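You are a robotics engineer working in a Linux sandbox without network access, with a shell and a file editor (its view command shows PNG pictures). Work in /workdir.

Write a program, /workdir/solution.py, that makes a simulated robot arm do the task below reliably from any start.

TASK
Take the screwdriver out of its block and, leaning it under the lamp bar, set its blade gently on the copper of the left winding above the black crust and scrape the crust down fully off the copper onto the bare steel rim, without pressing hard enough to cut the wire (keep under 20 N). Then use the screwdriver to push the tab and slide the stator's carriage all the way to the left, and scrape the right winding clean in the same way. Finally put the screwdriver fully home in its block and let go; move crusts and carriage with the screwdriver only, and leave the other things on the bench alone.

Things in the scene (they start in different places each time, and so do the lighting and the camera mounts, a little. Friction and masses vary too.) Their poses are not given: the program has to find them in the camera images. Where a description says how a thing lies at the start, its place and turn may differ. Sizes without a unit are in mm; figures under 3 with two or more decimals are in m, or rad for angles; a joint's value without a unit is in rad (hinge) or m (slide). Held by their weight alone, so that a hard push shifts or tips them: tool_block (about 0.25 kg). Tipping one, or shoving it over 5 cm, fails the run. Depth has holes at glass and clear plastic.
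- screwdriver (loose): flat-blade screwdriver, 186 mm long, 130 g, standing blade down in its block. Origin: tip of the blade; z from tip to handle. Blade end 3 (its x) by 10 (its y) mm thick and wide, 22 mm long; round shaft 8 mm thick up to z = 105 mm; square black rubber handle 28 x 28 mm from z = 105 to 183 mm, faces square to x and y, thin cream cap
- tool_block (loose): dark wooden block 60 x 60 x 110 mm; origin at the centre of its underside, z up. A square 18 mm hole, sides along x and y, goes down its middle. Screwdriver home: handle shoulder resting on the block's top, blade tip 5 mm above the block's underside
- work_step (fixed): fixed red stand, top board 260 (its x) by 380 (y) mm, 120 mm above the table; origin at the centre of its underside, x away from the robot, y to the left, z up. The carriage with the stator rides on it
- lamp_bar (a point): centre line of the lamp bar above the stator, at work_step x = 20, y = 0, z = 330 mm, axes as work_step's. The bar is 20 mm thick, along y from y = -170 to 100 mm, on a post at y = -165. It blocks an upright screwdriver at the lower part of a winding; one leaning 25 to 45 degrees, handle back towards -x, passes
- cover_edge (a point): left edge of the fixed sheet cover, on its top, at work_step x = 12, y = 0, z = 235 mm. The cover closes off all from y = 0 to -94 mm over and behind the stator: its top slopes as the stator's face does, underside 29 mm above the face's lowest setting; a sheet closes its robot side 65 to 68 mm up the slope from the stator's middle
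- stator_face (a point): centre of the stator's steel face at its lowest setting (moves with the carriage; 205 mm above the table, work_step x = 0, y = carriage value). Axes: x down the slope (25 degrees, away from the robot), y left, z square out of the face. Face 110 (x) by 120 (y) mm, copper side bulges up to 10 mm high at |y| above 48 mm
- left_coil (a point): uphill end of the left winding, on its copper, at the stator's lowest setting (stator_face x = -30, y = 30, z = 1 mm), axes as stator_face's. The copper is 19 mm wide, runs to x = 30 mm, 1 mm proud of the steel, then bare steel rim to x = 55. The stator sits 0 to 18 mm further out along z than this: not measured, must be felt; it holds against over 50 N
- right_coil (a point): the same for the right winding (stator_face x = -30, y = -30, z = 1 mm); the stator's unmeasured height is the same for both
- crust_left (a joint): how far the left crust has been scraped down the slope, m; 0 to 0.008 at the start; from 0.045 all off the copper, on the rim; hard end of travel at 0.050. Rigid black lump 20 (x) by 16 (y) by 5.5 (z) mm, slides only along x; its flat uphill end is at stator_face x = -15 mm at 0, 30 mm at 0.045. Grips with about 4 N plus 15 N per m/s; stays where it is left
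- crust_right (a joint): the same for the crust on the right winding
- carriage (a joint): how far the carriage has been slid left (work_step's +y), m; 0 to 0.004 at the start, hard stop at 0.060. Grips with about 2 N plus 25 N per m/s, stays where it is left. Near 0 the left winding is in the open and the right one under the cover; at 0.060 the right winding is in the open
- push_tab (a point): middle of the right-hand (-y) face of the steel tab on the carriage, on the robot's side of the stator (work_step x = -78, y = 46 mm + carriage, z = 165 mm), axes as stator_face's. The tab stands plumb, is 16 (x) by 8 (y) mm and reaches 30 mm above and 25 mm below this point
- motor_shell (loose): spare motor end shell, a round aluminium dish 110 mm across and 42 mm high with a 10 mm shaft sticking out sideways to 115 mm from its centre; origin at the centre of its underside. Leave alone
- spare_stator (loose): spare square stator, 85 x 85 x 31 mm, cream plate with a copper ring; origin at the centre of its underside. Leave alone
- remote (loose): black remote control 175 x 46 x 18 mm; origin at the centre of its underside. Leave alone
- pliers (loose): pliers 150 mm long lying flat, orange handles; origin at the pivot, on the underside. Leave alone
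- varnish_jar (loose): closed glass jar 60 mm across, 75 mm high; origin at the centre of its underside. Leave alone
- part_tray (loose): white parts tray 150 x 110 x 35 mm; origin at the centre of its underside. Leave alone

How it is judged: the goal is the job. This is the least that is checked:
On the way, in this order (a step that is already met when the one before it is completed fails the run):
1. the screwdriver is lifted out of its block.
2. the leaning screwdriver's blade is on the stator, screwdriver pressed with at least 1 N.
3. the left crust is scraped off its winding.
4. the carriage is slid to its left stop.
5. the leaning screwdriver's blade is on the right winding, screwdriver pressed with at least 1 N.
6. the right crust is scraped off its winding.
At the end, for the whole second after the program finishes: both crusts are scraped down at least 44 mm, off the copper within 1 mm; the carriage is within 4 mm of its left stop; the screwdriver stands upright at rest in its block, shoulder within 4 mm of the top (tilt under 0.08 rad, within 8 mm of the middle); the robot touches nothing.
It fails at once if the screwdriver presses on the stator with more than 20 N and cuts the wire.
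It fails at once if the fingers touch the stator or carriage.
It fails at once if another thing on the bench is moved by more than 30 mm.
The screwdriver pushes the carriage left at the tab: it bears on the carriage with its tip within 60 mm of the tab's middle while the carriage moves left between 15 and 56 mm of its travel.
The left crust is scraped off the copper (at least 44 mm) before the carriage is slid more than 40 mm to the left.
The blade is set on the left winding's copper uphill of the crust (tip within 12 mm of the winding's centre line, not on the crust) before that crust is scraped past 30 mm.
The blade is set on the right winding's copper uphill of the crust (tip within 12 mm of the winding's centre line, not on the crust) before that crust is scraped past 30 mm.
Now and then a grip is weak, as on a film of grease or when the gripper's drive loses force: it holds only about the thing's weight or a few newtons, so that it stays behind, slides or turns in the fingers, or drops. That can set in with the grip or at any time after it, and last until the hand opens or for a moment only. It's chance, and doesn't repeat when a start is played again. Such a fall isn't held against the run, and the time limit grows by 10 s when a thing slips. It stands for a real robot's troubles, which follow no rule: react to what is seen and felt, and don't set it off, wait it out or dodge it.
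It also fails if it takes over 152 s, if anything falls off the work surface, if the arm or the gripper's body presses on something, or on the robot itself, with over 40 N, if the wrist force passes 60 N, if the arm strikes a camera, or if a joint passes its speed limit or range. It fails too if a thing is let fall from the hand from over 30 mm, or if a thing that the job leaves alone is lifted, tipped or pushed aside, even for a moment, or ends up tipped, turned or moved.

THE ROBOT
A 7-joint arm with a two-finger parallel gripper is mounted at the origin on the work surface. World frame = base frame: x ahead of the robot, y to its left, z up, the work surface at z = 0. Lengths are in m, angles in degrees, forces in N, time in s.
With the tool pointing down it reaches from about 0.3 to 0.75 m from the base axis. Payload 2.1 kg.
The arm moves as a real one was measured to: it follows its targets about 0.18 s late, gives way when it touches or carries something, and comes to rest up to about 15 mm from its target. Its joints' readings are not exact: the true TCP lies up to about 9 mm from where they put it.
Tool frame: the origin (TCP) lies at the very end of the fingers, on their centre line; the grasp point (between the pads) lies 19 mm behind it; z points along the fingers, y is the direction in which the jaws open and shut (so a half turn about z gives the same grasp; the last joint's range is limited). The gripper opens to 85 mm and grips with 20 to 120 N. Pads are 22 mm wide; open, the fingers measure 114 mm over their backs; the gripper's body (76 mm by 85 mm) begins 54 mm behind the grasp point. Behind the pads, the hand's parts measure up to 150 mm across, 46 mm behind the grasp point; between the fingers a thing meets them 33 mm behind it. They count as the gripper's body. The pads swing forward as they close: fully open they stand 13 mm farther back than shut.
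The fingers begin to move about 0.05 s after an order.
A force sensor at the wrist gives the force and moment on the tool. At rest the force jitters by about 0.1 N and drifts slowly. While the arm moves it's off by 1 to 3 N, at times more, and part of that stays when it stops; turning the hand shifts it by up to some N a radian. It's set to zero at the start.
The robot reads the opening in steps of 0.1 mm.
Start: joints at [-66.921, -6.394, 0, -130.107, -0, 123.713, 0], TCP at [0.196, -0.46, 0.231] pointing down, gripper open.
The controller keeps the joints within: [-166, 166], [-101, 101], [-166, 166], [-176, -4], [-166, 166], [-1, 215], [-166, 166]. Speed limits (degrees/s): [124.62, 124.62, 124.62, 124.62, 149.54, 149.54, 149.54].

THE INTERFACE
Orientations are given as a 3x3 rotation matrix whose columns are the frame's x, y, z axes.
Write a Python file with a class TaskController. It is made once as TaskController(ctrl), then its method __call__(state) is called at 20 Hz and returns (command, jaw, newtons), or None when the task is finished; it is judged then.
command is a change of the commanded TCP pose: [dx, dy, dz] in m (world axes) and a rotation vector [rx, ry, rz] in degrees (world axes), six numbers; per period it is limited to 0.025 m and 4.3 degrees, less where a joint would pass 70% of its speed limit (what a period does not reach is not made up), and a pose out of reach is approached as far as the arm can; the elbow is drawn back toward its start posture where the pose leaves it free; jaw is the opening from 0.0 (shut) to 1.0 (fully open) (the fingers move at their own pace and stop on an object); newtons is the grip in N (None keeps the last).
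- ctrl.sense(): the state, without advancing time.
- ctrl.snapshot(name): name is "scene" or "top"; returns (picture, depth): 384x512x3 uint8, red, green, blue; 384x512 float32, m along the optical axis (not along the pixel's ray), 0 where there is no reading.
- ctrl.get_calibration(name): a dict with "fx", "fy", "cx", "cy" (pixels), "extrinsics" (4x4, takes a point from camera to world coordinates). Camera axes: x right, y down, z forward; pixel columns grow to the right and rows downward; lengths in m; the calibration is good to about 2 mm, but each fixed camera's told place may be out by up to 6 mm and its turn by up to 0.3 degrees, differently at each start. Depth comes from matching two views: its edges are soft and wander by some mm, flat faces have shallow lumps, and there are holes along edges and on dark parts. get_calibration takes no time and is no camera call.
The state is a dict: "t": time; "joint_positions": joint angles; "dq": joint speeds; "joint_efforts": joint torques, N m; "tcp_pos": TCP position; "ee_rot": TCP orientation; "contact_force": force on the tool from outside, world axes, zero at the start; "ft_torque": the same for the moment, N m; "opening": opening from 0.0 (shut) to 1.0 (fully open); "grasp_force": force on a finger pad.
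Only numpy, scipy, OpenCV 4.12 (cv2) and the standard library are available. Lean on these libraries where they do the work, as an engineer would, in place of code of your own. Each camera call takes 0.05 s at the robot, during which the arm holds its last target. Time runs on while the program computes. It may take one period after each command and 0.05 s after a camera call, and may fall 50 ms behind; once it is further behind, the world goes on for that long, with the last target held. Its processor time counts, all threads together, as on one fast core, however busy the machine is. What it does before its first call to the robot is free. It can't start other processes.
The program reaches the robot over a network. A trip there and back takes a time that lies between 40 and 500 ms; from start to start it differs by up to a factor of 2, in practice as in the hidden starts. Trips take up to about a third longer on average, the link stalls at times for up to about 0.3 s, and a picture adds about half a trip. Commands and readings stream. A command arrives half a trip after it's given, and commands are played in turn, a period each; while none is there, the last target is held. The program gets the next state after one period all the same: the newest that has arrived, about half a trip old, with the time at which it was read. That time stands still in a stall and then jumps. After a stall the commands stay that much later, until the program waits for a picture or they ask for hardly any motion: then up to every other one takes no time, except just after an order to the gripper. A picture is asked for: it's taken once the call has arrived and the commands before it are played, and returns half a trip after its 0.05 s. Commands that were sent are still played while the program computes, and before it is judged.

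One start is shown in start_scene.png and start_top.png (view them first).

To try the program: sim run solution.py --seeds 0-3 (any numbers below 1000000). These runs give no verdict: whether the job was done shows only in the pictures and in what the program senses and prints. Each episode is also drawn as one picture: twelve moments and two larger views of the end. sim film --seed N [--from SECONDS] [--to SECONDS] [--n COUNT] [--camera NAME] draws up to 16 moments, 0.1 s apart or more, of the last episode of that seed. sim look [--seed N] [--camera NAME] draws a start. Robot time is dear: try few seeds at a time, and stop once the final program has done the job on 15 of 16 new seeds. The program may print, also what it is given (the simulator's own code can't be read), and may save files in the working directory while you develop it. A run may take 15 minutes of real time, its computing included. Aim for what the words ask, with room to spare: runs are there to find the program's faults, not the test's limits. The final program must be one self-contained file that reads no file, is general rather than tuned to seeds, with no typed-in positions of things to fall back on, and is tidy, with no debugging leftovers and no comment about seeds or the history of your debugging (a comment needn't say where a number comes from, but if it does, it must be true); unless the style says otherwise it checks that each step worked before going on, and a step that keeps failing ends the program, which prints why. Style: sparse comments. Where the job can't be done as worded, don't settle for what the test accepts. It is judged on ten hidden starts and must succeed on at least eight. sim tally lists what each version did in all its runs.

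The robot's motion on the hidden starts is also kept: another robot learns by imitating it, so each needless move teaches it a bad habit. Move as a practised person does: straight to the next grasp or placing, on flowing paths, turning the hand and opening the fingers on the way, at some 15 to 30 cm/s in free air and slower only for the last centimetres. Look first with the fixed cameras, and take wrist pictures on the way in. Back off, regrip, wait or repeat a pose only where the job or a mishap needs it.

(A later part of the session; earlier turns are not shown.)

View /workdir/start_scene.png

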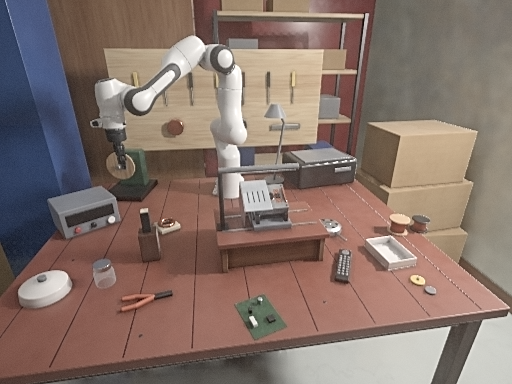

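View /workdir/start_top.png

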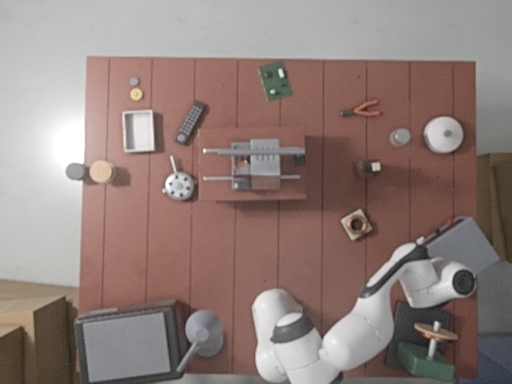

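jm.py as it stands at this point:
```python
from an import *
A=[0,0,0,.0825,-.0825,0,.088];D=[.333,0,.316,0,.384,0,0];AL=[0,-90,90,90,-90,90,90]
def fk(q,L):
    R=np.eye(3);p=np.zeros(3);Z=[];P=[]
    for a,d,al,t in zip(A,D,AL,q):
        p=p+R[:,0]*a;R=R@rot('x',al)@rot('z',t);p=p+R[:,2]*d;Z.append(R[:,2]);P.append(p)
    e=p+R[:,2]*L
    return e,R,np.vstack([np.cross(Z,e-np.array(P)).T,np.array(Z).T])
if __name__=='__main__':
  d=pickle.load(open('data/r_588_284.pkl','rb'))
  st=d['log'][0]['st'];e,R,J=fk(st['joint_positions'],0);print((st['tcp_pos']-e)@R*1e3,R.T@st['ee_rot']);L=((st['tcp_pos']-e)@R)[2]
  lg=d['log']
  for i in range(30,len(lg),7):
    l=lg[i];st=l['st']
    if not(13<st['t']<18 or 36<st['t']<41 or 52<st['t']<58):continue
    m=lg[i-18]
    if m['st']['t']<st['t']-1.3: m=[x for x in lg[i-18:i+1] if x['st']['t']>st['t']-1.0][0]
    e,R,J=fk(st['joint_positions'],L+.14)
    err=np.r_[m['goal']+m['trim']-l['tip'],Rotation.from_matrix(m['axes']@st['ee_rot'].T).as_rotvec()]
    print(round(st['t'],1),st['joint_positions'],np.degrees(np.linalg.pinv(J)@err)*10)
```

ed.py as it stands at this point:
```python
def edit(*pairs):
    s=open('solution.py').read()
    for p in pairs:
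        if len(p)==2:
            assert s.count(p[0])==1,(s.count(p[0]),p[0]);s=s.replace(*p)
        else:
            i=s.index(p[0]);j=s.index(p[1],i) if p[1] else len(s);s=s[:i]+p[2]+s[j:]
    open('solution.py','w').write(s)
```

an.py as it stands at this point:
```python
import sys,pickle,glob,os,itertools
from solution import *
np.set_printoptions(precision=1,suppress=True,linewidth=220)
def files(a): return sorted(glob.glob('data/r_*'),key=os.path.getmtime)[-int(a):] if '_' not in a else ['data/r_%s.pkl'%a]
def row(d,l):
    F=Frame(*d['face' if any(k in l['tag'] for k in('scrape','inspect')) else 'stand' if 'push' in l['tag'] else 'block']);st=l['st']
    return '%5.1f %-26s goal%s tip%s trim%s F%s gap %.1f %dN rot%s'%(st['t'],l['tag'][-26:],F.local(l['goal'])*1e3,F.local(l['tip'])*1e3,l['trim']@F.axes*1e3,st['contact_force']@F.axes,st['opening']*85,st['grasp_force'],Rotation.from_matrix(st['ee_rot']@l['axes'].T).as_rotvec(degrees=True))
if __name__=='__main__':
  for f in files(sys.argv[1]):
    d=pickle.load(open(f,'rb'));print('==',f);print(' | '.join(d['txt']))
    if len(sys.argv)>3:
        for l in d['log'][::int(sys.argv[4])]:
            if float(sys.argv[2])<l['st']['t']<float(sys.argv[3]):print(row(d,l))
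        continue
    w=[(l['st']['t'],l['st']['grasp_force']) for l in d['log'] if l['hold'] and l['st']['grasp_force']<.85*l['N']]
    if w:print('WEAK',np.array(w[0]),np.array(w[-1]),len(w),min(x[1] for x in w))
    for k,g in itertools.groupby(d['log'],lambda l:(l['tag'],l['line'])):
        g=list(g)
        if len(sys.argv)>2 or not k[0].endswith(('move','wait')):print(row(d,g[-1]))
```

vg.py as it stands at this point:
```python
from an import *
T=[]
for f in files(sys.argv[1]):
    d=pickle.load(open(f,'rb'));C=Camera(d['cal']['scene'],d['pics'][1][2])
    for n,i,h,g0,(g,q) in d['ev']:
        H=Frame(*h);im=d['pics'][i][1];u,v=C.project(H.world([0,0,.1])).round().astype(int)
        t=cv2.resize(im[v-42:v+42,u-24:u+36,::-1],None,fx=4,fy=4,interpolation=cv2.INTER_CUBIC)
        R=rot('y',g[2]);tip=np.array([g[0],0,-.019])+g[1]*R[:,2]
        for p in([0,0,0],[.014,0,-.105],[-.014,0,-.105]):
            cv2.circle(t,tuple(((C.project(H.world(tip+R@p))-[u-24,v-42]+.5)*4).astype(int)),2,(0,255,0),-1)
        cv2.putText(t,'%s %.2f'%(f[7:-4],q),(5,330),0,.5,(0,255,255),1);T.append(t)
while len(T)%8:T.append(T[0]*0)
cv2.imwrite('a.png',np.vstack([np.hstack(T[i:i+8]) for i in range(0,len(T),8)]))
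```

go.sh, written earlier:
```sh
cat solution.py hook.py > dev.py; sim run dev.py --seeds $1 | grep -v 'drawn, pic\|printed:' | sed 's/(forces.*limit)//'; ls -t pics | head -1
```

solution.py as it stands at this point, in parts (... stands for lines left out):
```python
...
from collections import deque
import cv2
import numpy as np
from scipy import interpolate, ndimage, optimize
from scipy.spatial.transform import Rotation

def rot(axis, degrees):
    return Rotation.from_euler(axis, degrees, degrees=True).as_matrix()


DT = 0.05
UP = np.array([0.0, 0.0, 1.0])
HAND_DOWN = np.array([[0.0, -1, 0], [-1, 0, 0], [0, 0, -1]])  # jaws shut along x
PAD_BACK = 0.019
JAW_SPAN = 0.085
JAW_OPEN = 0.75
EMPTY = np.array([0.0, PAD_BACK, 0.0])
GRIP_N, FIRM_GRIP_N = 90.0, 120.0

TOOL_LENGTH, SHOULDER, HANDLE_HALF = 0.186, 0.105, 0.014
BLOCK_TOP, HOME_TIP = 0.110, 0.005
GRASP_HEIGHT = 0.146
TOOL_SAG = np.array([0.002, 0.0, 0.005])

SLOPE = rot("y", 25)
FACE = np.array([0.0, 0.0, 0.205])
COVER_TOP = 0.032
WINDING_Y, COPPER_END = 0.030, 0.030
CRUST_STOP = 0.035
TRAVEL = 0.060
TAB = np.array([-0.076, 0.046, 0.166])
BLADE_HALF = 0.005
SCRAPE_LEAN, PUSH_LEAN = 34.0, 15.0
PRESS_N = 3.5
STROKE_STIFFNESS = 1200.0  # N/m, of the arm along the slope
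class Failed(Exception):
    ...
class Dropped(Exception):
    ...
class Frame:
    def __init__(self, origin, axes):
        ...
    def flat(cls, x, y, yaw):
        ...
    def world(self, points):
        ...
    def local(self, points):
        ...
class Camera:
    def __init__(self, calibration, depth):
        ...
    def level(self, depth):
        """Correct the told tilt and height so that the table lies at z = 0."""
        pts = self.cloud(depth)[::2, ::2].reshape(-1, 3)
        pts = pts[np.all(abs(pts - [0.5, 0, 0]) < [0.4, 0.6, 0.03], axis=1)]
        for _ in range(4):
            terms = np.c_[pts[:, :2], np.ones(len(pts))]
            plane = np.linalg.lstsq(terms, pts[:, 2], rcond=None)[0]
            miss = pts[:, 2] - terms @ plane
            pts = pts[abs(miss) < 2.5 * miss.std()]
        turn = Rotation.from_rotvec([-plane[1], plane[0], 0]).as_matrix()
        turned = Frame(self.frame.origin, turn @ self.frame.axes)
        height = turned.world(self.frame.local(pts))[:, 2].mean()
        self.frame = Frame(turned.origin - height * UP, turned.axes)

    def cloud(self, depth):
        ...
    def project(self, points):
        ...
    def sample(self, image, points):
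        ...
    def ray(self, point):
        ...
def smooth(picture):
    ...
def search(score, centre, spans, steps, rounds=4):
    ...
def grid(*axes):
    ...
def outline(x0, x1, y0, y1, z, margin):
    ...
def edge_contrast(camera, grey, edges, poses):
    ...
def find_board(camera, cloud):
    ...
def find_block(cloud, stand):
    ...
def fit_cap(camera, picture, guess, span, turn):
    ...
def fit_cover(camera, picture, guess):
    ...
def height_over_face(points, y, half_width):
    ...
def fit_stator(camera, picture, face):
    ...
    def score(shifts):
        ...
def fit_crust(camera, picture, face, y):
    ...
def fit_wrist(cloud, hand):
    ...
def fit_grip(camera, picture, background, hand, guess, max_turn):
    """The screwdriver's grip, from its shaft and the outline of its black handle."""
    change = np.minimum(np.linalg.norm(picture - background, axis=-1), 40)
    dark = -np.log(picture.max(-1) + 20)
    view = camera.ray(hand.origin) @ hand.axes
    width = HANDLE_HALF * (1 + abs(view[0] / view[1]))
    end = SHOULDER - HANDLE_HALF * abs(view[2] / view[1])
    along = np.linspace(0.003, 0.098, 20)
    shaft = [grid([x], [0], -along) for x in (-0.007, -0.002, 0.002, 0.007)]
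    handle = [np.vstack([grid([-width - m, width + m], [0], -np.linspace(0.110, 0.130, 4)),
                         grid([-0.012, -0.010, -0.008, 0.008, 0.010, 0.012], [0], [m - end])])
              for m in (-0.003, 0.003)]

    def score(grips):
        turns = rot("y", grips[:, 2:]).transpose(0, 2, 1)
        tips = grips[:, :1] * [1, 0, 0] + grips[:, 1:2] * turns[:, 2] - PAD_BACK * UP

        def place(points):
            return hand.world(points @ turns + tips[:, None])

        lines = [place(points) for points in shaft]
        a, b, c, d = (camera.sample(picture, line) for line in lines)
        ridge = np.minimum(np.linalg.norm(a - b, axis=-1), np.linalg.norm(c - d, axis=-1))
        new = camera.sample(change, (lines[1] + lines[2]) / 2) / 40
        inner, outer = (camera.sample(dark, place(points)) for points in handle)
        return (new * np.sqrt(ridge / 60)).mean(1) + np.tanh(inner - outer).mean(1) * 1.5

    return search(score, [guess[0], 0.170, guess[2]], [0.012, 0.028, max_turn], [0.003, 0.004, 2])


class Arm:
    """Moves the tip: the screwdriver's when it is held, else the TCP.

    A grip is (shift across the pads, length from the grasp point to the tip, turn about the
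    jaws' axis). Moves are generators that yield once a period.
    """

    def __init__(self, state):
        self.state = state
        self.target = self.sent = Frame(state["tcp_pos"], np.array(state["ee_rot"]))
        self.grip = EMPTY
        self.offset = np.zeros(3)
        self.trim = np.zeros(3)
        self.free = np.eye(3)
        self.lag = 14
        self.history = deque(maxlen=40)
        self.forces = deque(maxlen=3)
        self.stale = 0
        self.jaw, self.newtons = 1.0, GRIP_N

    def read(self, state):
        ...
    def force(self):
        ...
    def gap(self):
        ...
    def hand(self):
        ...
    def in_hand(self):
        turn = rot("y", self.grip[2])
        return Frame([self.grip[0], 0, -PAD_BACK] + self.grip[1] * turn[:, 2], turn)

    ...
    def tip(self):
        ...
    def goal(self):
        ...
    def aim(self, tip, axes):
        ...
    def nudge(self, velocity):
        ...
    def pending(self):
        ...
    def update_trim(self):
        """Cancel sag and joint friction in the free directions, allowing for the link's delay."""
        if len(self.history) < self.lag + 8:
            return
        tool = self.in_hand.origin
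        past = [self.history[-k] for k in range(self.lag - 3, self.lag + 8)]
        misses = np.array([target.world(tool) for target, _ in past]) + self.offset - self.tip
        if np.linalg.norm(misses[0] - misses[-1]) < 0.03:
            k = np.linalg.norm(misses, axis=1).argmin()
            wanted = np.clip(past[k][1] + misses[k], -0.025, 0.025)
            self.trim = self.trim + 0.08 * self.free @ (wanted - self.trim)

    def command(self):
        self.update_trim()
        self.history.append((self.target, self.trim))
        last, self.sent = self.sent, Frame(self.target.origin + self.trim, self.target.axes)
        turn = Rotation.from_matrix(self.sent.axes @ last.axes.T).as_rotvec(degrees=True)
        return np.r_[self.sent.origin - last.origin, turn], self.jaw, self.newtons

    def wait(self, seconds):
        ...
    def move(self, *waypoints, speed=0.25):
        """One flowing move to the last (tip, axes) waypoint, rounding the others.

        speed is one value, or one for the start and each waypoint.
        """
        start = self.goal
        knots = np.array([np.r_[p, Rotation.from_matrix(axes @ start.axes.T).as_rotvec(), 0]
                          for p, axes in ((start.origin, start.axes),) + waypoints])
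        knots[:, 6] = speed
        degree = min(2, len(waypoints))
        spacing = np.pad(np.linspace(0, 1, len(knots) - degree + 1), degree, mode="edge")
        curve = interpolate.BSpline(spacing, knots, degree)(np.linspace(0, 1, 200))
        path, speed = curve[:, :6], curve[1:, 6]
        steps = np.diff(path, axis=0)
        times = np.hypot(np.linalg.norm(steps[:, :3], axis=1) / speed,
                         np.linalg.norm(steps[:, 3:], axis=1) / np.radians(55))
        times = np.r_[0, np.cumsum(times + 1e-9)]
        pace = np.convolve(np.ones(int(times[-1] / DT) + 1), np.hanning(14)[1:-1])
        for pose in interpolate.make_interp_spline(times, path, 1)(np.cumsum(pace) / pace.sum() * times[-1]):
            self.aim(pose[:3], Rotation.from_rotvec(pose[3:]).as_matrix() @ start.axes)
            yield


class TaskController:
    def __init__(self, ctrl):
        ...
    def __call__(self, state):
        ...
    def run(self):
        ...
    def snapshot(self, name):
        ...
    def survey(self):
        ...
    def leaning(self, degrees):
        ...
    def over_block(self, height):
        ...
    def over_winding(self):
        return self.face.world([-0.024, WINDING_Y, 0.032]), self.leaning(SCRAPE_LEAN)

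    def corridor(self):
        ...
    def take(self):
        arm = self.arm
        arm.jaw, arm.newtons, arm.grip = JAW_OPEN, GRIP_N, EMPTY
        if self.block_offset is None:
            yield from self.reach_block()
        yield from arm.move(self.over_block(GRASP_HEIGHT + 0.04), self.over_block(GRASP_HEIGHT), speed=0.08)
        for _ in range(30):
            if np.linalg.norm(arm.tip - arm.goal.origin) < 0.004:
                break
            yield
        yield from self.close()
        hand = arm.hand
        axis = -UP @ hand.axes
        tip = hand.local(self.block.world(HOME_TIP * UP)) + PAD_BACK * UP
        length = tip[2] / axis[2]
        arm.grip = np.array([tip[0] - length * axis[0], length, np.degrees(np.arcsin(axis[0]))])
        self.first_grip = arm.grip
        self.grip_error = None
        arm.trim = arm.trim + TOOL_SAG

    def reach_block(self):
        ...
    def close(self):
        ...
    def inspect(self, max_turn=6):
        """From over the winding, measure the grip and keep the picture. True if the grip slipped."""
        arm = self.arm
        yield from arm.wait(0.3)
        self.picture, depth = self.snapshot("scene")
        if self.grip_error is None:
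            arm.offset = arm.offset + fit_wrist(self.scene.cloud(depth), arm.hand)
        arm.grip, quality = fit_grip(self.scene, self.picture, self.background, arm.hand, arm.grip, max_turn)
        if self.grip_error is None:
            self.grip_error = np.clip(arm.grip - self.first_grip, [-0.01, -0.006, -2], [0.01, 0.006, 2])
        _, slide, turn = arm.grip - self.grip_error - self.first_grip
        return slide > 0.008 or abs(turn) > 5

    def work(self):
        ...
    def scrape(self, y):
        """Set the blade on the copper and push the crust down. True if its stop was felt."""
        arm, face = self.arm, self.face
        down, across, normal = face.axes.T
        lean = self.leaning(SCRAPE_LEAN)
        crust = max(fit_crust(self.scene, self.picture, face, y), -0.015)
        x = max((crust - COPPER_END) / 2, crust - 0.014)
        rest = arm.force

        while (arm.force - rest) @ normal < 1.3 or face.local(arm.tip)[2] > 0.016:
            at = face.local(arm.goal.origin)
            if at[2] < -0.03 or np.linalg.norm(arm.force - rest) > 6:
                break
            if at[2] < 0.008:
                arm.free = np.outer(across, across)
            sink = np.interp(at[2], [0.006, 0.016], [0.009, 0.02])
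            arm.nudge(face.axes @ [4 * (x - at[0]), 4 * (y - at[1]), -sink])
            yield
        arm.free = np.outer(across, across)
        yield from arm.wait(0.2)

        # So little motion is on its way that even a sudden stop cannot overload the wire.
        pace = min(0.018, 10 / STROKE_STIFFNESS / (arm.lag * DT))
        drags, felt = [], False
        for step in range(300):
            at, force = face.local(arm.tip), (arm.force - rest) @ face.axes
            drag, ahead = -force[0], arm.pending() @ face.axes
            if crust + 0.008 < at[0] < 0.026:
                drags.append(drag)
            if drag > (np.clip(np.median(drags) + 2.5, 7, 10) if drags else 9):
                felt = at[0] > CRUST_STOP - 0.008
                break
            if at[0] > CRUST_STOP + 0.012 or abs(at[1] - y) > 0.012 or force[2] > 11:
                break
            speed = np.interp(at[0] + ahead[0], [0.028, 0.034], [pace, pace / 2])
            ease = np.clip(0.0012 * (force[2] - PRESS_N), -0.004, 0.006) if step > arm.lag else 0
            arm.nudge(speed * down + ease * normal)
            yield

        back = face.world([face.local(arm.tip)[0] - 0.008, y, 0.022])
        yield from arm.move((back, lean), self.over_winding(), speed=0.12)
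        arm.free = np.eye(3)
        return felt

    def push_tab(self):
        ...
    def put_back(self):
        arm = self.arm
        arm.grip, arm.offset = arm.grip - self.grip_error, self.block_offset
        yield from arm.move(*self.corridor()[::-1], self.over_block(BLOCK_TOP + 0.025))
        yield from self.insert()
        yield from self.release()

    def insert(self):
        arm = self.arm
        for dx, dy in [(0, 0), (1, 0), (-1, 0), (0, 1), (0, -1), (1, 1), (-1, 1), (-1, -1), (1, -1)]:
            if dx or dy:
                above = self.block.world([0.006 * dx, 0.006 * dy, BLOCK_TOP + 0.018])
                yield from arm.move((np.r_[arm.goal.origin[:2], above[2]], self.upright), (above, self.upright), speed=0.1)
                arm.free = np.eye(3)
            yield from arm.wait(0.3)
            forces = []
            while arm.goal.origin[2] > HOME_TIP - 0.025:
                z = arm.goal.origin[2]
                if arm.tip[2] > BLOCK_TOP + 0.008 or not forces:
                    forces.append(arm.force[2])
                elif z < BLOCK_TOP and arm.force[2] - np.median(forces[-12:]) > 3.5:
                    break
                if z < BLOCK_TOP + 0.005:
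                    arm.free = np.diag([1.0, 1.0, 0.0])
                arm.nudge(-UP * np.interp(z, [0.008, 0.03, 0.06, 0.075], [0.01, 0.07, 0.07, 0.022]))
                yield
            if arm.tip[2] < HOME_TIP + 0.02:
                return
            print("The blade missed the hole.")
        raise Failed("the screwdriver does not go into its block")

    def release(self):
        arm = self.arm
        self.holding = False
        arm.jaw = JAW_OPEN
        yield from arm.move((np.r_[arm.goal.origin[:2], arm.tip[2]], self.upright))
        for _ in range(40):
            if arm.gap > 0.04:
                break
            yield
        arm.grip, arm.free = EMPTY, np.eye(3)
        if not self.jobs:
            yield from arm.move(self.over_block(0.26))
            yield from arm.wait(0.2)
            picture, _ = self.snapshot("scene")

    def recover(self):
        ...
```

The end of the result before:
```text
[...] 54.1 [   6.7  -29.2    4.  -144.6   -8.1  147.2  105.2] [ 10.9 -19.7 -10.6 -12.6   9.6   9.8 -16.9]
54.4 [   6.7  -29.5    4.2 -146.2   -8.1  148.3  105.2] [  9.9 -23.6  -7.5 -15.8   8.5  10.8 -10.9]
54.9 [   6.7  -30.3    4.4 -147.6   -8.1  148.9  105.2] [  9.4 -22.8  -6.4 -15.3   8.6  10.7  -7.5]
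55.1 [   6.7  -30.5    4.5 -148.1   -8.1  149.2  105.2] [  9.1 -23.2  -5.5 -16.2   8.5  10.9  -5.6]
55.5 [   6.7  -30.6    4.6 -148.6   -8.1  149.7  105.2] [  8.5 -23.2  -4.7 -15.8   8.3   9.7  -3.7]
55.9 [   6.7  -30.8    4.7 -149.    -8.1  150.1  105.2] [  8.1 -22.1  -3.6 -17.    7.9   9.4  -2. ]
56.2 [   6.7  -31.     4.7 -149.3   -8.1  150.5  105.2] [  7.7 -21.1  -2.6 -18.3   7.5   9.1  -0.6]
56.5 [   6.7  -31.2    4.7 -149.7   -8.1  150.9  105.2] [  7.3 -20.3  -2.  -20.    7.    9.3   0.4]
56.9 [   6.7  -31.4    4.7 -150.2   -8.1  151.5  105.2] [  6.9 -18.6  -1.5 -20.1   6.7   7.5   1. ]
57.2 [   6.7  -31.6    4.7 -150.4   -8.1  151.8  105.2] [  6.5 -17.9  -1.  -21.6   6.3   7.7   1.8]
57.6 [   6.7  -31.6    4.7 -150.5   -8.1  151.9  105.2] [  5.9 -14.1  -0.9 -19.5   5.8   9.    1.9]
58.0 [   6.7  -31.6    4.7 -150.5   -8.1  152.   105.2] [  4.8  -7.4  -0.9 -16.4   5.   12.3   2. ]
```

```bash
cd /workdir; cat > id.py <<'E'
from jm import *
X=[]
for f in files('7'):
    d=pickle.load(open(f,'rb'));lg=d['log'];t=np.array([l['st']['t'] for l in lg])
    q=np.array([l['st']['joint_positions'] for l in lg]);lag=d['lag']
    pt=[p[3]['t'] for p in d['pics']]
    for i in range(lag+3,len(lg)-3):
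        l=lg[i];m=lg[i-lag+1];st=l['st']
        if t[i+2]-t[i-lag]>(lag+2)*.05+.12 or l['hold']!=m['hold'] or 'release' in l['tag'] or 'close' in m['tag']:continue
        e,R,J=fk(q[i],.2804+(.14 if l['hold'] else 0))
        err=np.r_[m['goal']+m['trim']-l['tip'],Rotation.from_matrix(m['axes']@st['ee_rot'].T).as_rotvec()]
        v=(q[i+2]-q[i-2])/max(t[i+2]-t[i-2],.05)
        free=np.linalg.norm(st['contact_force']-[0,0,-1.3*l['hold']])<1.3
        if free and abs(v).max()<15:X.append(np.r_[np.degrees(np.linalg.pinv(J)@err),v,l['hold'],J[2]*1.28*l['hold']])
X=np.array(X);T=[]
for j in range(7):
    im=np.full((400,400,3),255,'u1');im[::50]=220;im[200]=0;im[:,200]=0
    for r in X:cv2.circle(im,(int(200+r[7+j]*15),int(200-r[j]*50)),1,(0,0,255) if r[14] else (255,0,0),-1)
    T.append(im);m=(abs(X[:,7+j])>.7)
    A_=np.c_[np.sign(X[m,7+j]),X[m,7+j],X[m,15+j],np.ones(m.sum())]
    r=optimize.least_squares(lambda c:np.r_[A_@c-X[m,j],.1*c],np.zeros(4),loss='cauchy',f_scale=.15);print(j+1,m.sum(),['%.2f'%x for x in r.x],np.median(abs(r.fun)).round(2))
T.append(T[0]*0);cv2.imwrite('b.png',np.vstack([np.hstack(T[:4]),np.hstack(T[4:])]))
E
python3 id.py
```

View /workdir/b.png

```text
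1 1456 ['0.14', '-0.04', '0.00', '-0.01'] 0.11
2 1159 ['0.71', '0.09', '0.63', '-0.59'] 0.18
3 1397 ['-0.08', '-0.02', '-4.49', '-0.14'] 0.1
4 1282 ['0.67', '0.09', '-0.22', '0.15'] 0.17
5 712 ['1.16', '-0.21', '3.29', '0.49'] 0.15
6 1663 ['1.17', '0.08', '1.07', '-0.19'] 0.18
7 634 ['1.60', '-0.08', '0.00', '-0.49'] 0.24
```

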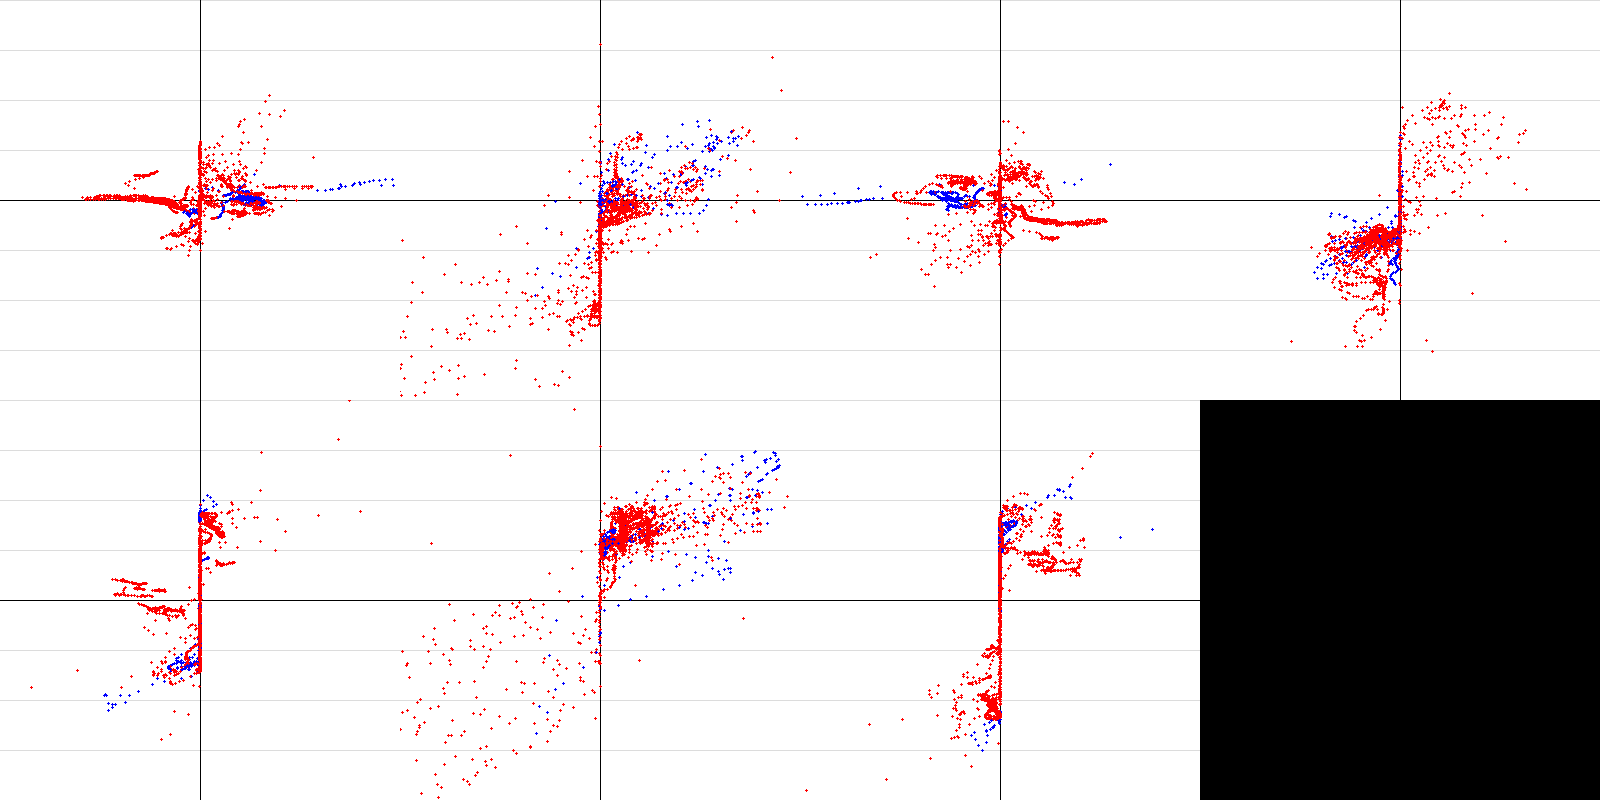

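```bash
cd /workdir; python3 - <<'E'
from ed import edit
edit(("TOOL_SAG = np.array([0.002, 0.0, 0.005])","TOOL_SAG = 0.004"),
("arm.trim + TOOL_SAG","arm.trim + TOOL_SAG * UP"),
("\nTOOL_LENGTH, S",'''
LINKS = [(0, 0, 0.333), (0, -90, 0), (0, 90, 0.316), (0.0825, 90, 0),
         (-0.0825, -90, 0.384), (0, 90, 0), (0.088, 90, 0.280)]  # a, alpha, d
STICTION = np.radians([0, 0.7, 0, 0.62, 0, 1.1, 0])  # how far a moving joint trails its target

TOOL_LENGTH, S'''),
("class Arm:",'''def jacobian(joints):
    axes, point, hinges = np.eye(3), np.zeros(3), []
    turns = rot("XZ", np.c_[[link[1] for link in LINKS], joints])
    for (a, _, d), turn in zip(LINKS, turns):
        point = point + a * axes[:, 0]
        axes = axes @ turn
        point = point + d * axes[:, 2]
        hinges.append((point, axes[:, 2]))
    places, directions = np.swapaxes(hinges, 0, 1)
    return np.c_[np.cross(directions, point - places), directions].T


class Arm:'''),
("        self.lag = 14\n","        self.pressing = False\n        self.slack = np.zeros(7)\n        self.lag = 14\n"),
("    def command(self):","        turn = Rot",'''    def friction_lead(self):
        """The twist by which to lead the target so that friction does not hold the joints back."""
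        rates = jacobian(self.state["joint_positions"])
        if self.history and not self.pressing:
            last = self.history[-1][0]
            turn = Rotation.from_matrix(self.target.axes @ last.axes.T).as_rotvec()
            step = np.linalg.pinv(rates) @ np.r_[self.target.origin - last.origin, turn]
            self.slack = np.clip(self.slack + np.clip(step / np.radians(0.2), -0.3, 0.3), -1, 1)
        return rates @ (STICTION * self.slack)

    def command(self):
        self.update_trim()
        lead = self.friction_lead()
        self.history.append((self.target, self.trim))
        last, self.sent = self.sent, Frame(self.target.origin + self.trim + lead[:3],
                                           Rotation.from_rotvec(lead[3:]).as_matrix() @ self.target.axes)
'''),
("0.08 * self.free","0.12 * self.free"),
("        start = self.goal\n","        start, self.pressing = self.goal, False\n"),
("[-0.024, WINDING_Y, 0.032]","[-0.037, WINDING_Y, 0.030]"),
("    dark = -np.log(picture.max(-1) + 20)\n","    black = change * np.clip((160 - picture.max(-1)) / 60, 0, 1) * np.clip(1.5 - np.ptp(picture, axis=-1) / 30, 0, 1)\n    black = 0.7 * black - 0.4 * np.log(picture.mean(-1) + 20)\n"),
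("np.minimum(np.linalg.norm(picture - background, axis=-1), 40)","np.minimum(np.linalg.norm(picture - background, axis=-1) / 40, 1)"),
(" / 2) / 40"," / 2)"),("camera.sample(dark,","camera.sample(black,"),
("        return (new * np.sqrt(ridge / 60)).mean(1) + np.tanh(inner - outer).mean(1) * 1.5\n",
'''        surprise = np.minimum((grips[:, 2] - guess[2]) ** 2 / 150, 0.08)
        return (new * np.sqrt(ridge / 60)).mean(1) + 1.5 * np.tanh(inner - outer).mean(1) - surprise
'''),
("        crust = max(fit_crust","        yield from arm.wait(0.2)\n\n        # So",'''        crust = max(fit_crust(self.scene, self.picture, face, y), -0.017)
        spot = face.world([max((crust - COPPER_END) / 2 - 0.0015, crust - 0.014), y, 0.002])
        rest = arm.force

        arm.free = LEVEL
        while (arm.force - rest) @ normal < 1.3 or face.local(arm.tip)[2] > 0.016:
            way = spot - arm.goal.origin
            if way[2] > 0.03 or np.linalg.norm(arm.force - rest) > 6:
                break
            arm.nudge(4 * LEVEL @ way - UP * np.interp(-way[2], [0.006, 0.016], [0.009, 0.02]))
            yield
        arm.free, arm.pressing = np.outer(across, across), True
'''),
("HAND_DOWN = np","LEVEL = np.diag([1.0, 1.0, 0.0])\nHAND_DOWN = np"),
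("            if at[0] > CRUST_STOP + 0.012 or","            if len(drags) > 15 and max(drags) < 1.8:\n                break\n            if at[0] > CRUST_STOP + 0.012 or"),
("arm.free = np.diag([1.0, 1.0, 0.0])","arm.free = LEVEL"),
("        arm.grip, quality = fit_grip","        return slide",'''        seen, quality = fit_grip(self.scene, self.picture, self.background, arm.hand, arm.grip, max_turn)
        if self.grip_error is None:
            self.grip_error = np.clip(seen - self.first_grip, [-0.01, -0.006, -3], [0.01, 0.006, 3])
        elif same_grip(seen, arm.grip):
            seen = (seen + arm.grip) / 2
        arm.grip = seen
        _, slide, turn = arm.grip - self.grip_error - self.first_grip
'''),
("        turn = rot(\"y\", self.grip[2])\n","\n    @property","        return tool_frame(self.grip)\n"),
("def jacobian(",'''def tool_frame(grip):
    turn = rot("y", grip[2])
    return Frame([grip[0], 0, -PAD_BACK] + grip[1] * turn[:, 2], turn)


def same_grip(a, b):
    """Whether two grips differ by no more than the camera's scatter."""
    return np.all(abs(tool_frame(a).origin - tool_frame(b).origin) < 0.005)


def jacobian('''),
("        arm.grip, arm.offset = arm.grip - self.grip_error, self.block_offset\n",'''        grip = arm.grip - self.grip_error
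        arm.grip = self.first_grip if same_grip(grip, self.first_grip) else grip
        arm.offset = self.block_offset
'''),
("[(0, 0), (1, 0), (-1, 0), (0, 1), (0, -1),","[(0, 0), (0, 1), (0, -1), (1, 0), (-1, 0),"),
)
E
python3 - <<'E'
from an import *
import time
for f in files('7'):
    d=pickle.load(open(f,'rb'));C=Camera(d['cal']['scene'],d['pics'][1][2]);o=[];t=time.time()
    for n,i,h,g0,(g,q) in d['ev']:
        g,q=fit_grip(C,smooth(d['pics'][i][1]),smooth(d['pics'][1][1]),Frame(*h),d['ev'][0][3],30);o.append('%s %.1f q%.1f'%(tool_frame(g).origin[::2]*1e3,g[2],q))
    print(f[7:-4],*o,round((time.time()-t)/len(o),2),sep=' | ')
E
sh go.sh 6-9 && python3 an.py 4 && python3 vg.py 4
```

```text
642_247 | [  3.9 143.9] -1.6 q1.7 | [  4.1 140. ] -0.3 q1.5 | [  5.6 143. ] -0.3 q1.5 | [  5.3 141. ] -0.3 q1.4 | 0.07
660_348 | [  0.3 134.5] -0.2 q1.9 | [ -1.9 134.5] -0.4 q1.9 | [ -1.8 136. ] -0.7 q1.8 | [ -1.8 135.5] -0.7 q1.9 | 0.07
609_316 | [  5.  138.5] 0.3 q1.7 | [  4.3 136.5] 0.3 q1.7 | [  5.  138.9] 1.8 q1.5 | [  3.9 137.5] 0.3 q1.7 | [  4.2 138.5] 0.5 q1.8 | 0.07
638_247 | [  6.2 144. ] -0.1 q1.6 | [  5.2 145. ] -1.3 q1.4 | [  6.5 144. ] 0.2 q1.4 | [  6.8 141. ] 0.4 q1.5 | 0.06
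528_303 | [  4.2 142. ] -0.6 q1.4 | [  3.5 140.5] -0.8 q1.3 | [ -8.9 141. ] -4.3 q1.1 | [ -9.4 140.2] -3.6 q1.4 | [ -7.9 139.7] -3.3 q1.2 | 0.06
588_284 | [  0. 140.] -0.3 q1.8 | [ -1.7 139.5] -0.8 q1.7 | [ -1.5 140. ] -0.3 q1.6 | [ -1.  138.5] -0.6 q1.7 | [ -0.7 139.5] -0.3 q1.7 | 0.06
667_390 | [ -4.1 140.4] -2.2 q1.7 | [ -0.6 139.5] -1.0 q1.5 | [ -3.7 139.4] -2.2 q1.7 | [  3.1 140.5] 0.8 q1.4 | [  0.3 139. ] -0.2 q1.4 | 0.06
seed 6: ran (64.68 s, 0.4 s of it while the program computed)
  peaks : {'wrist_N': 11.09, 'joint_speed': 0.38}
    id 634_311 lag 17 stand [ 0.634 -0.026  0.   ] block [0.436 0.312 0.   ]
    Done: both windings are clean and the screwdriver is home.
seed 7: ran (67.49 s, 0.52 s of it while the program computed)
  peaks : {'wrist_N': 11.37, 'joint_speed': 0.38}
    id 587_402 lag 13 stand [0.587 0.113 0.   ] block [ 0.39  -0.402  0.   ]
    The carriage is not at its stop yet.
    Done: both windings are clean and the screwdriver is home.
seed 8: ran (67.23 s, 0.33 s of it while the program computed)
  peaks : {'wrist_N': 12.36, 'joint_speed': 0.37}
    id 674_461 lag 17 stand [ 0.675 -0.054  0.   ] block [0.361 0.462 0.   ]
    Done: both windings are clean and the screwdriver is home.
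seed 9: ran (61.36 s, 0.42 s of it while the program computed)
  peaks : {'wrist_N': 12.24, 'joint_speed': 0.6}
    id 494_396 lag 15 stand [0.494 0.088 0.   ] block [0.433 0.397 0.   ]
    Done: both windings are clean and the screwdriver is home.
4 run
film_23_9.png
== data/r_494_396.pkl
1.4 stator [ 0.  -0.8] | 1.4 cap [445.6 397.3  18.8] q=102 | 1.4 cap [432.8 396.6  18.8] q=85 | 6.5 wrist [-7.3 -5.3  0.1] | 14.5 wrist [1.9 3.5 1.4] | 14.5 grip [  4.1 153.5  -1.1] q=1.61 | 14.5 crust -13.5 | 27.8 grip [  3.8 152.   -0.8] q=1.54 | 27.8 crust 32.7 | 36.3 grip [  4.3 153.5  -0.5] q=1.77 | 36.3 stator [ 3. 57.] | 36.3 crust -10.3 | 47.8 grip [  4.9 152.   -1. ] q=1.65 | 47.8 crust 32.5
  8.3 take                       goal[  0.   0. 146.] tip[  1.1  -0.2 150.6] trim[1.6 2.3 6.7] F[-0.  -0.3  0.3] gap 63.7 0N rot[-0.3  0.5  0.8]
  9.3 take/close                 goal[  0.   0. 146.] tip[  1.4   1.7 140.3] trim[-0.5  1.4 11.6] F[-0.3  0.1  0.5] gap 26.5 88N rot[-0.7  0.4 -0.1]
 18.6 work/scrape                goal[-16.2  29.3 -13.2] tip[-21.5  30.1   3.4] trim[-5.3  0.2 15.1] F[ 0.2 -0.4  0.1] gap 26.5 88N rot[-0.2  0.6 -0.7]
 25.3 work/scrape                goal[48.4 29.3 -8.7] tip[33.2 29.   2.6] trim[-5.3 -2.5 15.1] F[-7.4  0.2  3.2] gap 26.5 89N rot[ 0.3 -0.5 -0.4]
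 33.1 work/push_tab              goal[-76.  121.4 166. ] tip[-75.8 103.4 167.6] trim[-3.4  8.9  3.3] F[-0.6 -6.3 -0.7] gap 26.5 88N rot[-1.2 -0.5  0.5]
 39.1 work/scrape                goal[-19.5  27.   -2.5] tip[-19.6  23.9   3.6] trim[ 2.4 -5.6  8.3] F[ 0.1 -0.5 -0.1] gap 26.5 88N rot[ 0.5  1.1 -0.8]
 45.2 work/scrape                goal[40.8 27.   1. ] tip[33.  26.4  3. ] trim[ 2.4 -2.5  8.3] F[-6.8 -0.1  2.6] gap 26.5 89N rot[ 0.3 -0.2 -0.5]
 56.7 put_back/insert            goal[ 0.   0.  -8.9] tip[-0.9 -0.9  5.3] trim[ 2.3  3.8 11.4] F[-1.3 -0.3  1.9] gap 26.5 88N rot[-0.9  0.3 -0.6]
 57.5 put_back/release           goal[0.  0.  5.3] tip[ 0.9 -0.6  3.2] trim[ 1.7  4.1 11.4] F[0.  0.6 0.2] gap 37.3 0N rot[-0.7  0.1 -0.6]
 58.9                            goal[  0.   0. 260.] tip[  0.2  -1.7 270.2] trim[-3.4  1.7  2.8] F[ 1.  -0.8 -0.3] gap 63.7 0N rot[-0.8 -1.2 -0.8]
== data/r_587_402.pkl
1.1 stator [ 0.2 -3.5] | 1.1 cap [ 380.9 -413.7   13.8] q=92 | 1.1 cap [ 390.3 -402.4   13.8] q=112 | 3.4 wrist [6.6 1.6 0. ] | 12.2 wrist [-3.2  0.1 -2. ] | 12.2 grip [  4.4 155.5   0.5] q=1.45 | 12.2 crust -11.8 | 23.7 grip [  4.  156.5   0.7] q=1.67 | 23.7 crust 31.7 | 32.2 grip [  4.2 158.5   1.3] q=1.49 | 32.2 stator [1.5 7. ] | 41.0 grip [  3.5 158.    1.5] q=1.46 | 41.0 stator [ 0.2 56.7] | 41.0 crust -12.5 | 53.7 grip [  2.3 156.    1.2] q=1.59 | 53.7 crust 30.2
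  5.0 take                       goal[  0.   0. 146.] tip[  2.   -1.9 151.6] trim[-0.7 -4.6  5.3] F[-0.1  0.4 -0.6] gap 63.7 0N rot[ 1.2 -0.2 -0.1]
  6.0 take/close                 goal[  0.   0. 146.] tip[  1.3  -2.4 144.1] trim[-3.  -2.1  7.5] F[-0.2 -0.1  0.8] gap 26.6 88N rot[ 1.  -0.1 -0.2]
 14.8 work/scrape                goal[-20.7  26.5  -1.6] tip[-22.5  27.4   6.3] trim[-3.3  2.4  9.3] F[-0.1 -0.1  0. ] gap 26.6 88N rot[-0.3  1.1  0.4]
 21.4 work/scrape                goal[51.2 26.5  3.7] tip[35.8 26.8  5.4] trim[-3.3  2.   9.3] F[-7.3 -0.7  3. ] gap 26.6 88N rot[-0.2  0.3  0.7]
 29.3 work/push_tab              goal[-76. 116. 166.] tip[-76.3 112.9 165.5] trim[8.4 7.5 9.9] F[-0.3 -0.  -1.1] gap 26.6 88N rot[0.2 1.3 0.6]
 38.0 work/push_tab              goal[-76. 134. 166.] tip[-81.2 102.8 163.3] trim[ 9.1 -1.7 12.5] F[-1.1 -5.  -1.3] gap 26.6 88N rot[-1.3  2.2  0.1]
 43.9 work/scrape                goal[-20.2  26.8  -3.5] tip[-22.2  26.7   5.1] trim[-7.8 -4.6 14.7] F[ 0.2 -0.5  0. ] gap 26.6 88N rot[-0.3  1.6  1.1]
 51.4 work/scrape                goal[60.7 26.8  0.3] tip[37.6 27.4  4.4] trim[-7.8  0.3 14.7] F[-7.4 -1.2  2.7] gap 26.6 89N rot[0.  0.7 0.8]
 63.3 put_back/insert            goal[ 0.   0.  -5.9] tip[0.7 1.5 5.5] trim[ 6.  -1.  10.5] F[-0.6  0.9  2.6] gap 26.6 88N rot[-0.3  1.5 -0.9]
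 64.0 put_back/release           goal[0.  0.  5.5] tip[1.5 0.9 3.9] trim[ 5.4 -1.6 10.5] F[-0.5  0.1 -0. ] gap 38.7 0N rot[-0.3  1.3 -0.9]
 65.2                            goal[  0.   0. 260.] tip[  2.5   1.4 271.6] trim[-1.3  1.   3.4] F[-1.1  0.6  0.1] gap 63.7 0N rot[-0.2 -0.  -1.2]
== data/r_634_311.pkl
1.5 stator [0.5 0.5] | 1.5 cap [440.  311.6  -6.2] q=95 | 1.5 cap [436.2 312.   -6.2] q=107 | 6.5 wrist [-8.7 -0.2  0.2] | 14.6 wrist [0.7 0.1 0.4] | 14.6 grip [  0.2 153.5   0.9] q=1.32 | 14.6 crust -9.8 | 28.7 grip [ -1.  152.    1.1] q=1.46 | 28.7 crust 33.2 | 37.6 grip [ -1.2 153.    1.5] q=1.24 | 37.6 stator [ 0.5 59. ] | 37.6 crust -12.0 | 51.1 grip [ -0.4 154.5   1. ] q=1.37 | 51.1 crust 34.2
  8.3 take                       goal[  0.   0. 146.] tip[ -0.6  -0.5 152.1] trim[ 2.  -1.   3.3] F[-0.2 -0.5 -0.7] gap 63.7 0N rot[0.8 1.3 0.5]
  9.4 take/close                 goal[  0.   0. 146.] tip[  2.2  -0.9 140.7] trim[ 0.7 -0.3  8.7] F[ 0.4 -0.7  2. ] gap 26.8 86N rot[0.2 0.8 0.5]
 19.0 work/scrape                goal[-14.1  30.5 -13.5] tip[-16.   31.    1.3] trim[-4.3  0.2 11.7] F[ 0.1 -0.   1.2] gap 26.8 86N rot[-0.1  0.5 -0.7]
 26.2 work/scrape                goal[48.3 30.5 -7.9] tip[31.  30.5  0.5] trim[-4.3 -1.6 11.7] F[-6.9  0.4  3.8] gap 26.8 87N rot[ 0.  -0.4 -0.5]
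 34.2 work/push_tab              goal[-76.  118.7 166. ] tip[-82.9  98.9 167.2] trim[ 5.   7.  11.2] F[ 0.8 -4.5 -1.2] gap 26.8 86N rot[-0.5  1.1  0.3]
 40.9 work/scrape                goal[-17.7  29.   -8.3] tip[-21.4  26.7   1.8] trim[-2.9 -2.1 12.3] F[0.7 0.  0.1] gap 26.8 86N rot[ 0.3  1.  -0.8]
 48.4 work/scrape                goal[47.3 29.  -2.8] tip[30.5 28.9  1.1] trim[-2.9  1.6 12.3] F[-6.7 -0.7  2.9] gap 26.8 87N rot[ 0.1  0.2 -0.7]
 60.1 put_back/insert            goal[  0.    0.  -10.4] tip[-0.9 -0.4  5.3] trim[ 4.9  0.6 12.3] F[-1.  -0.6  2.4] gap 26.8 86N rot[0.1 1.2 0.2]
 60.9 put_back/release           goal[0.  0.  5.3] tip[0.3 0.2 4.4] trim[ 5.1  0.4 12.3] F[0.6 0.2 1.1] gap 32.7 0N rot[0.2 1.  0.2]
 62.2                            goal[  0.   0. 260.] tip[  0.4  -0.4 267.8] trim[-1.8 -2.   2.6] F[ 0.1  0.1 -1.3] gap 63.7 0N rot[0.7 0.  0.4]
== data/r_674_461.pkl
1.6 stator [-0.8 -1.5] | 1.6 cap [365.2 451.   -7.5] q=107 | 1.6 cap [361.  461.9  -7.5] q=98 | 7.3 wrist [-4.1  1.8  0.1] | 16.4 wrist [-0.4  1.7 -0.2] | 16.4 grip [  5.6 155.   -0.8] q=1.59 | 16.4 crust -9.8 | 31.5 grip [  5.6 152.   -1.3] q=1.82 | 31.5 crust 32.7 | 40.9 grip [  5.3 153.   -2.5] q=1.37 | 40.9 stator [ 1.8 58.5] | 40.9 crust -13.3 | 53.2 grip [  5.5 153.   -1.3] q=1.74 | 53.2 crust 32.2
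  9.2 take                       goal[  0.   0. 146.] tip[  0.8   1.6 150.7] trim[0.4 2.4 4.9] F[-0.6  0.7  0.1] gap 63.7 0N rot[-0.3  0.7  0.3]
 10.3 take/close                 goal[  0.   0. 146.] tip[  3.2   1.2 140.9] trim[-2.4  0.8  9.7] F[0.3 0.1 1.6] gap 26.8 87N rot[-0.8  0.  -0.2]
 20.9 work/scrape                goal[-13.2  28.5 -15.4] tip[-15.3  27.7   0.8] trim[-5.1  0.3 11.7] F[0.1 0.4 1.4] gap 26.8 87N rot[-0.2  0.5 -0.8]
 28.8 work/scrape                goal[ 52.8  28.5 -10.4] tip[33.  28.5  0.4] trim[-5.1  2.3 11.7] F[-8.1  0.2  4.1] gap 26.8 88N rot[-0.2 -0.4 -0.9]
 37.5 work/push_tab              goal[-76.  131.4 166. ] tip[-75.  100.1 168.7] trim[-1.7 -5.4  2.7] F[-1.6 -5.2 -0.6] gap 26.8 88N rot[-0.6  0.4  0.3]
 42.7 work/scrape                goal[-24.4  28.5   4.8] tip[-26.   24.    2.2] trim[2.7 3.9 4.1] F[ 0.8 -0.1  0. ] gap 26.8 88N rot[-0.4  1.4 -1. ]
 50.6 work/scrape                goal[44.  28.5  8.2] tip[31.6 29.6  1.8] trim[2.7 1.9 4.1] F[-6.9  0.1  2.2] gap 26.8 88N rot[-0.2  0.6 -0.9]
 62.6 put_back/insert            goal[ 0.   0.  -6.4] tip[ 0.2 -1.3  5.2] trim[-1.9  4.9 10. ] F[-0.4 -0.7  2.3] gap 26.8 88N rot[-0.9  0.2  1.1]
 63.5 put_back/release           goal[0.  0.  5.2] tip[ 0.8 -0.2  3.8] trim[-2.1  5.  10. ] F[0.  0.3 0.2] gap 36.3 0N rot[-0.8 -0.   1.1]
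 64.7                            goal[  0.   0. 260.] tip[  0.6  -0.4 268.3] trim[-5.3  0.5  1.9] F[-0.2 -0.2 -0.7] gap 63.7 0N rot[-0.8 -0.9  0.8]
```

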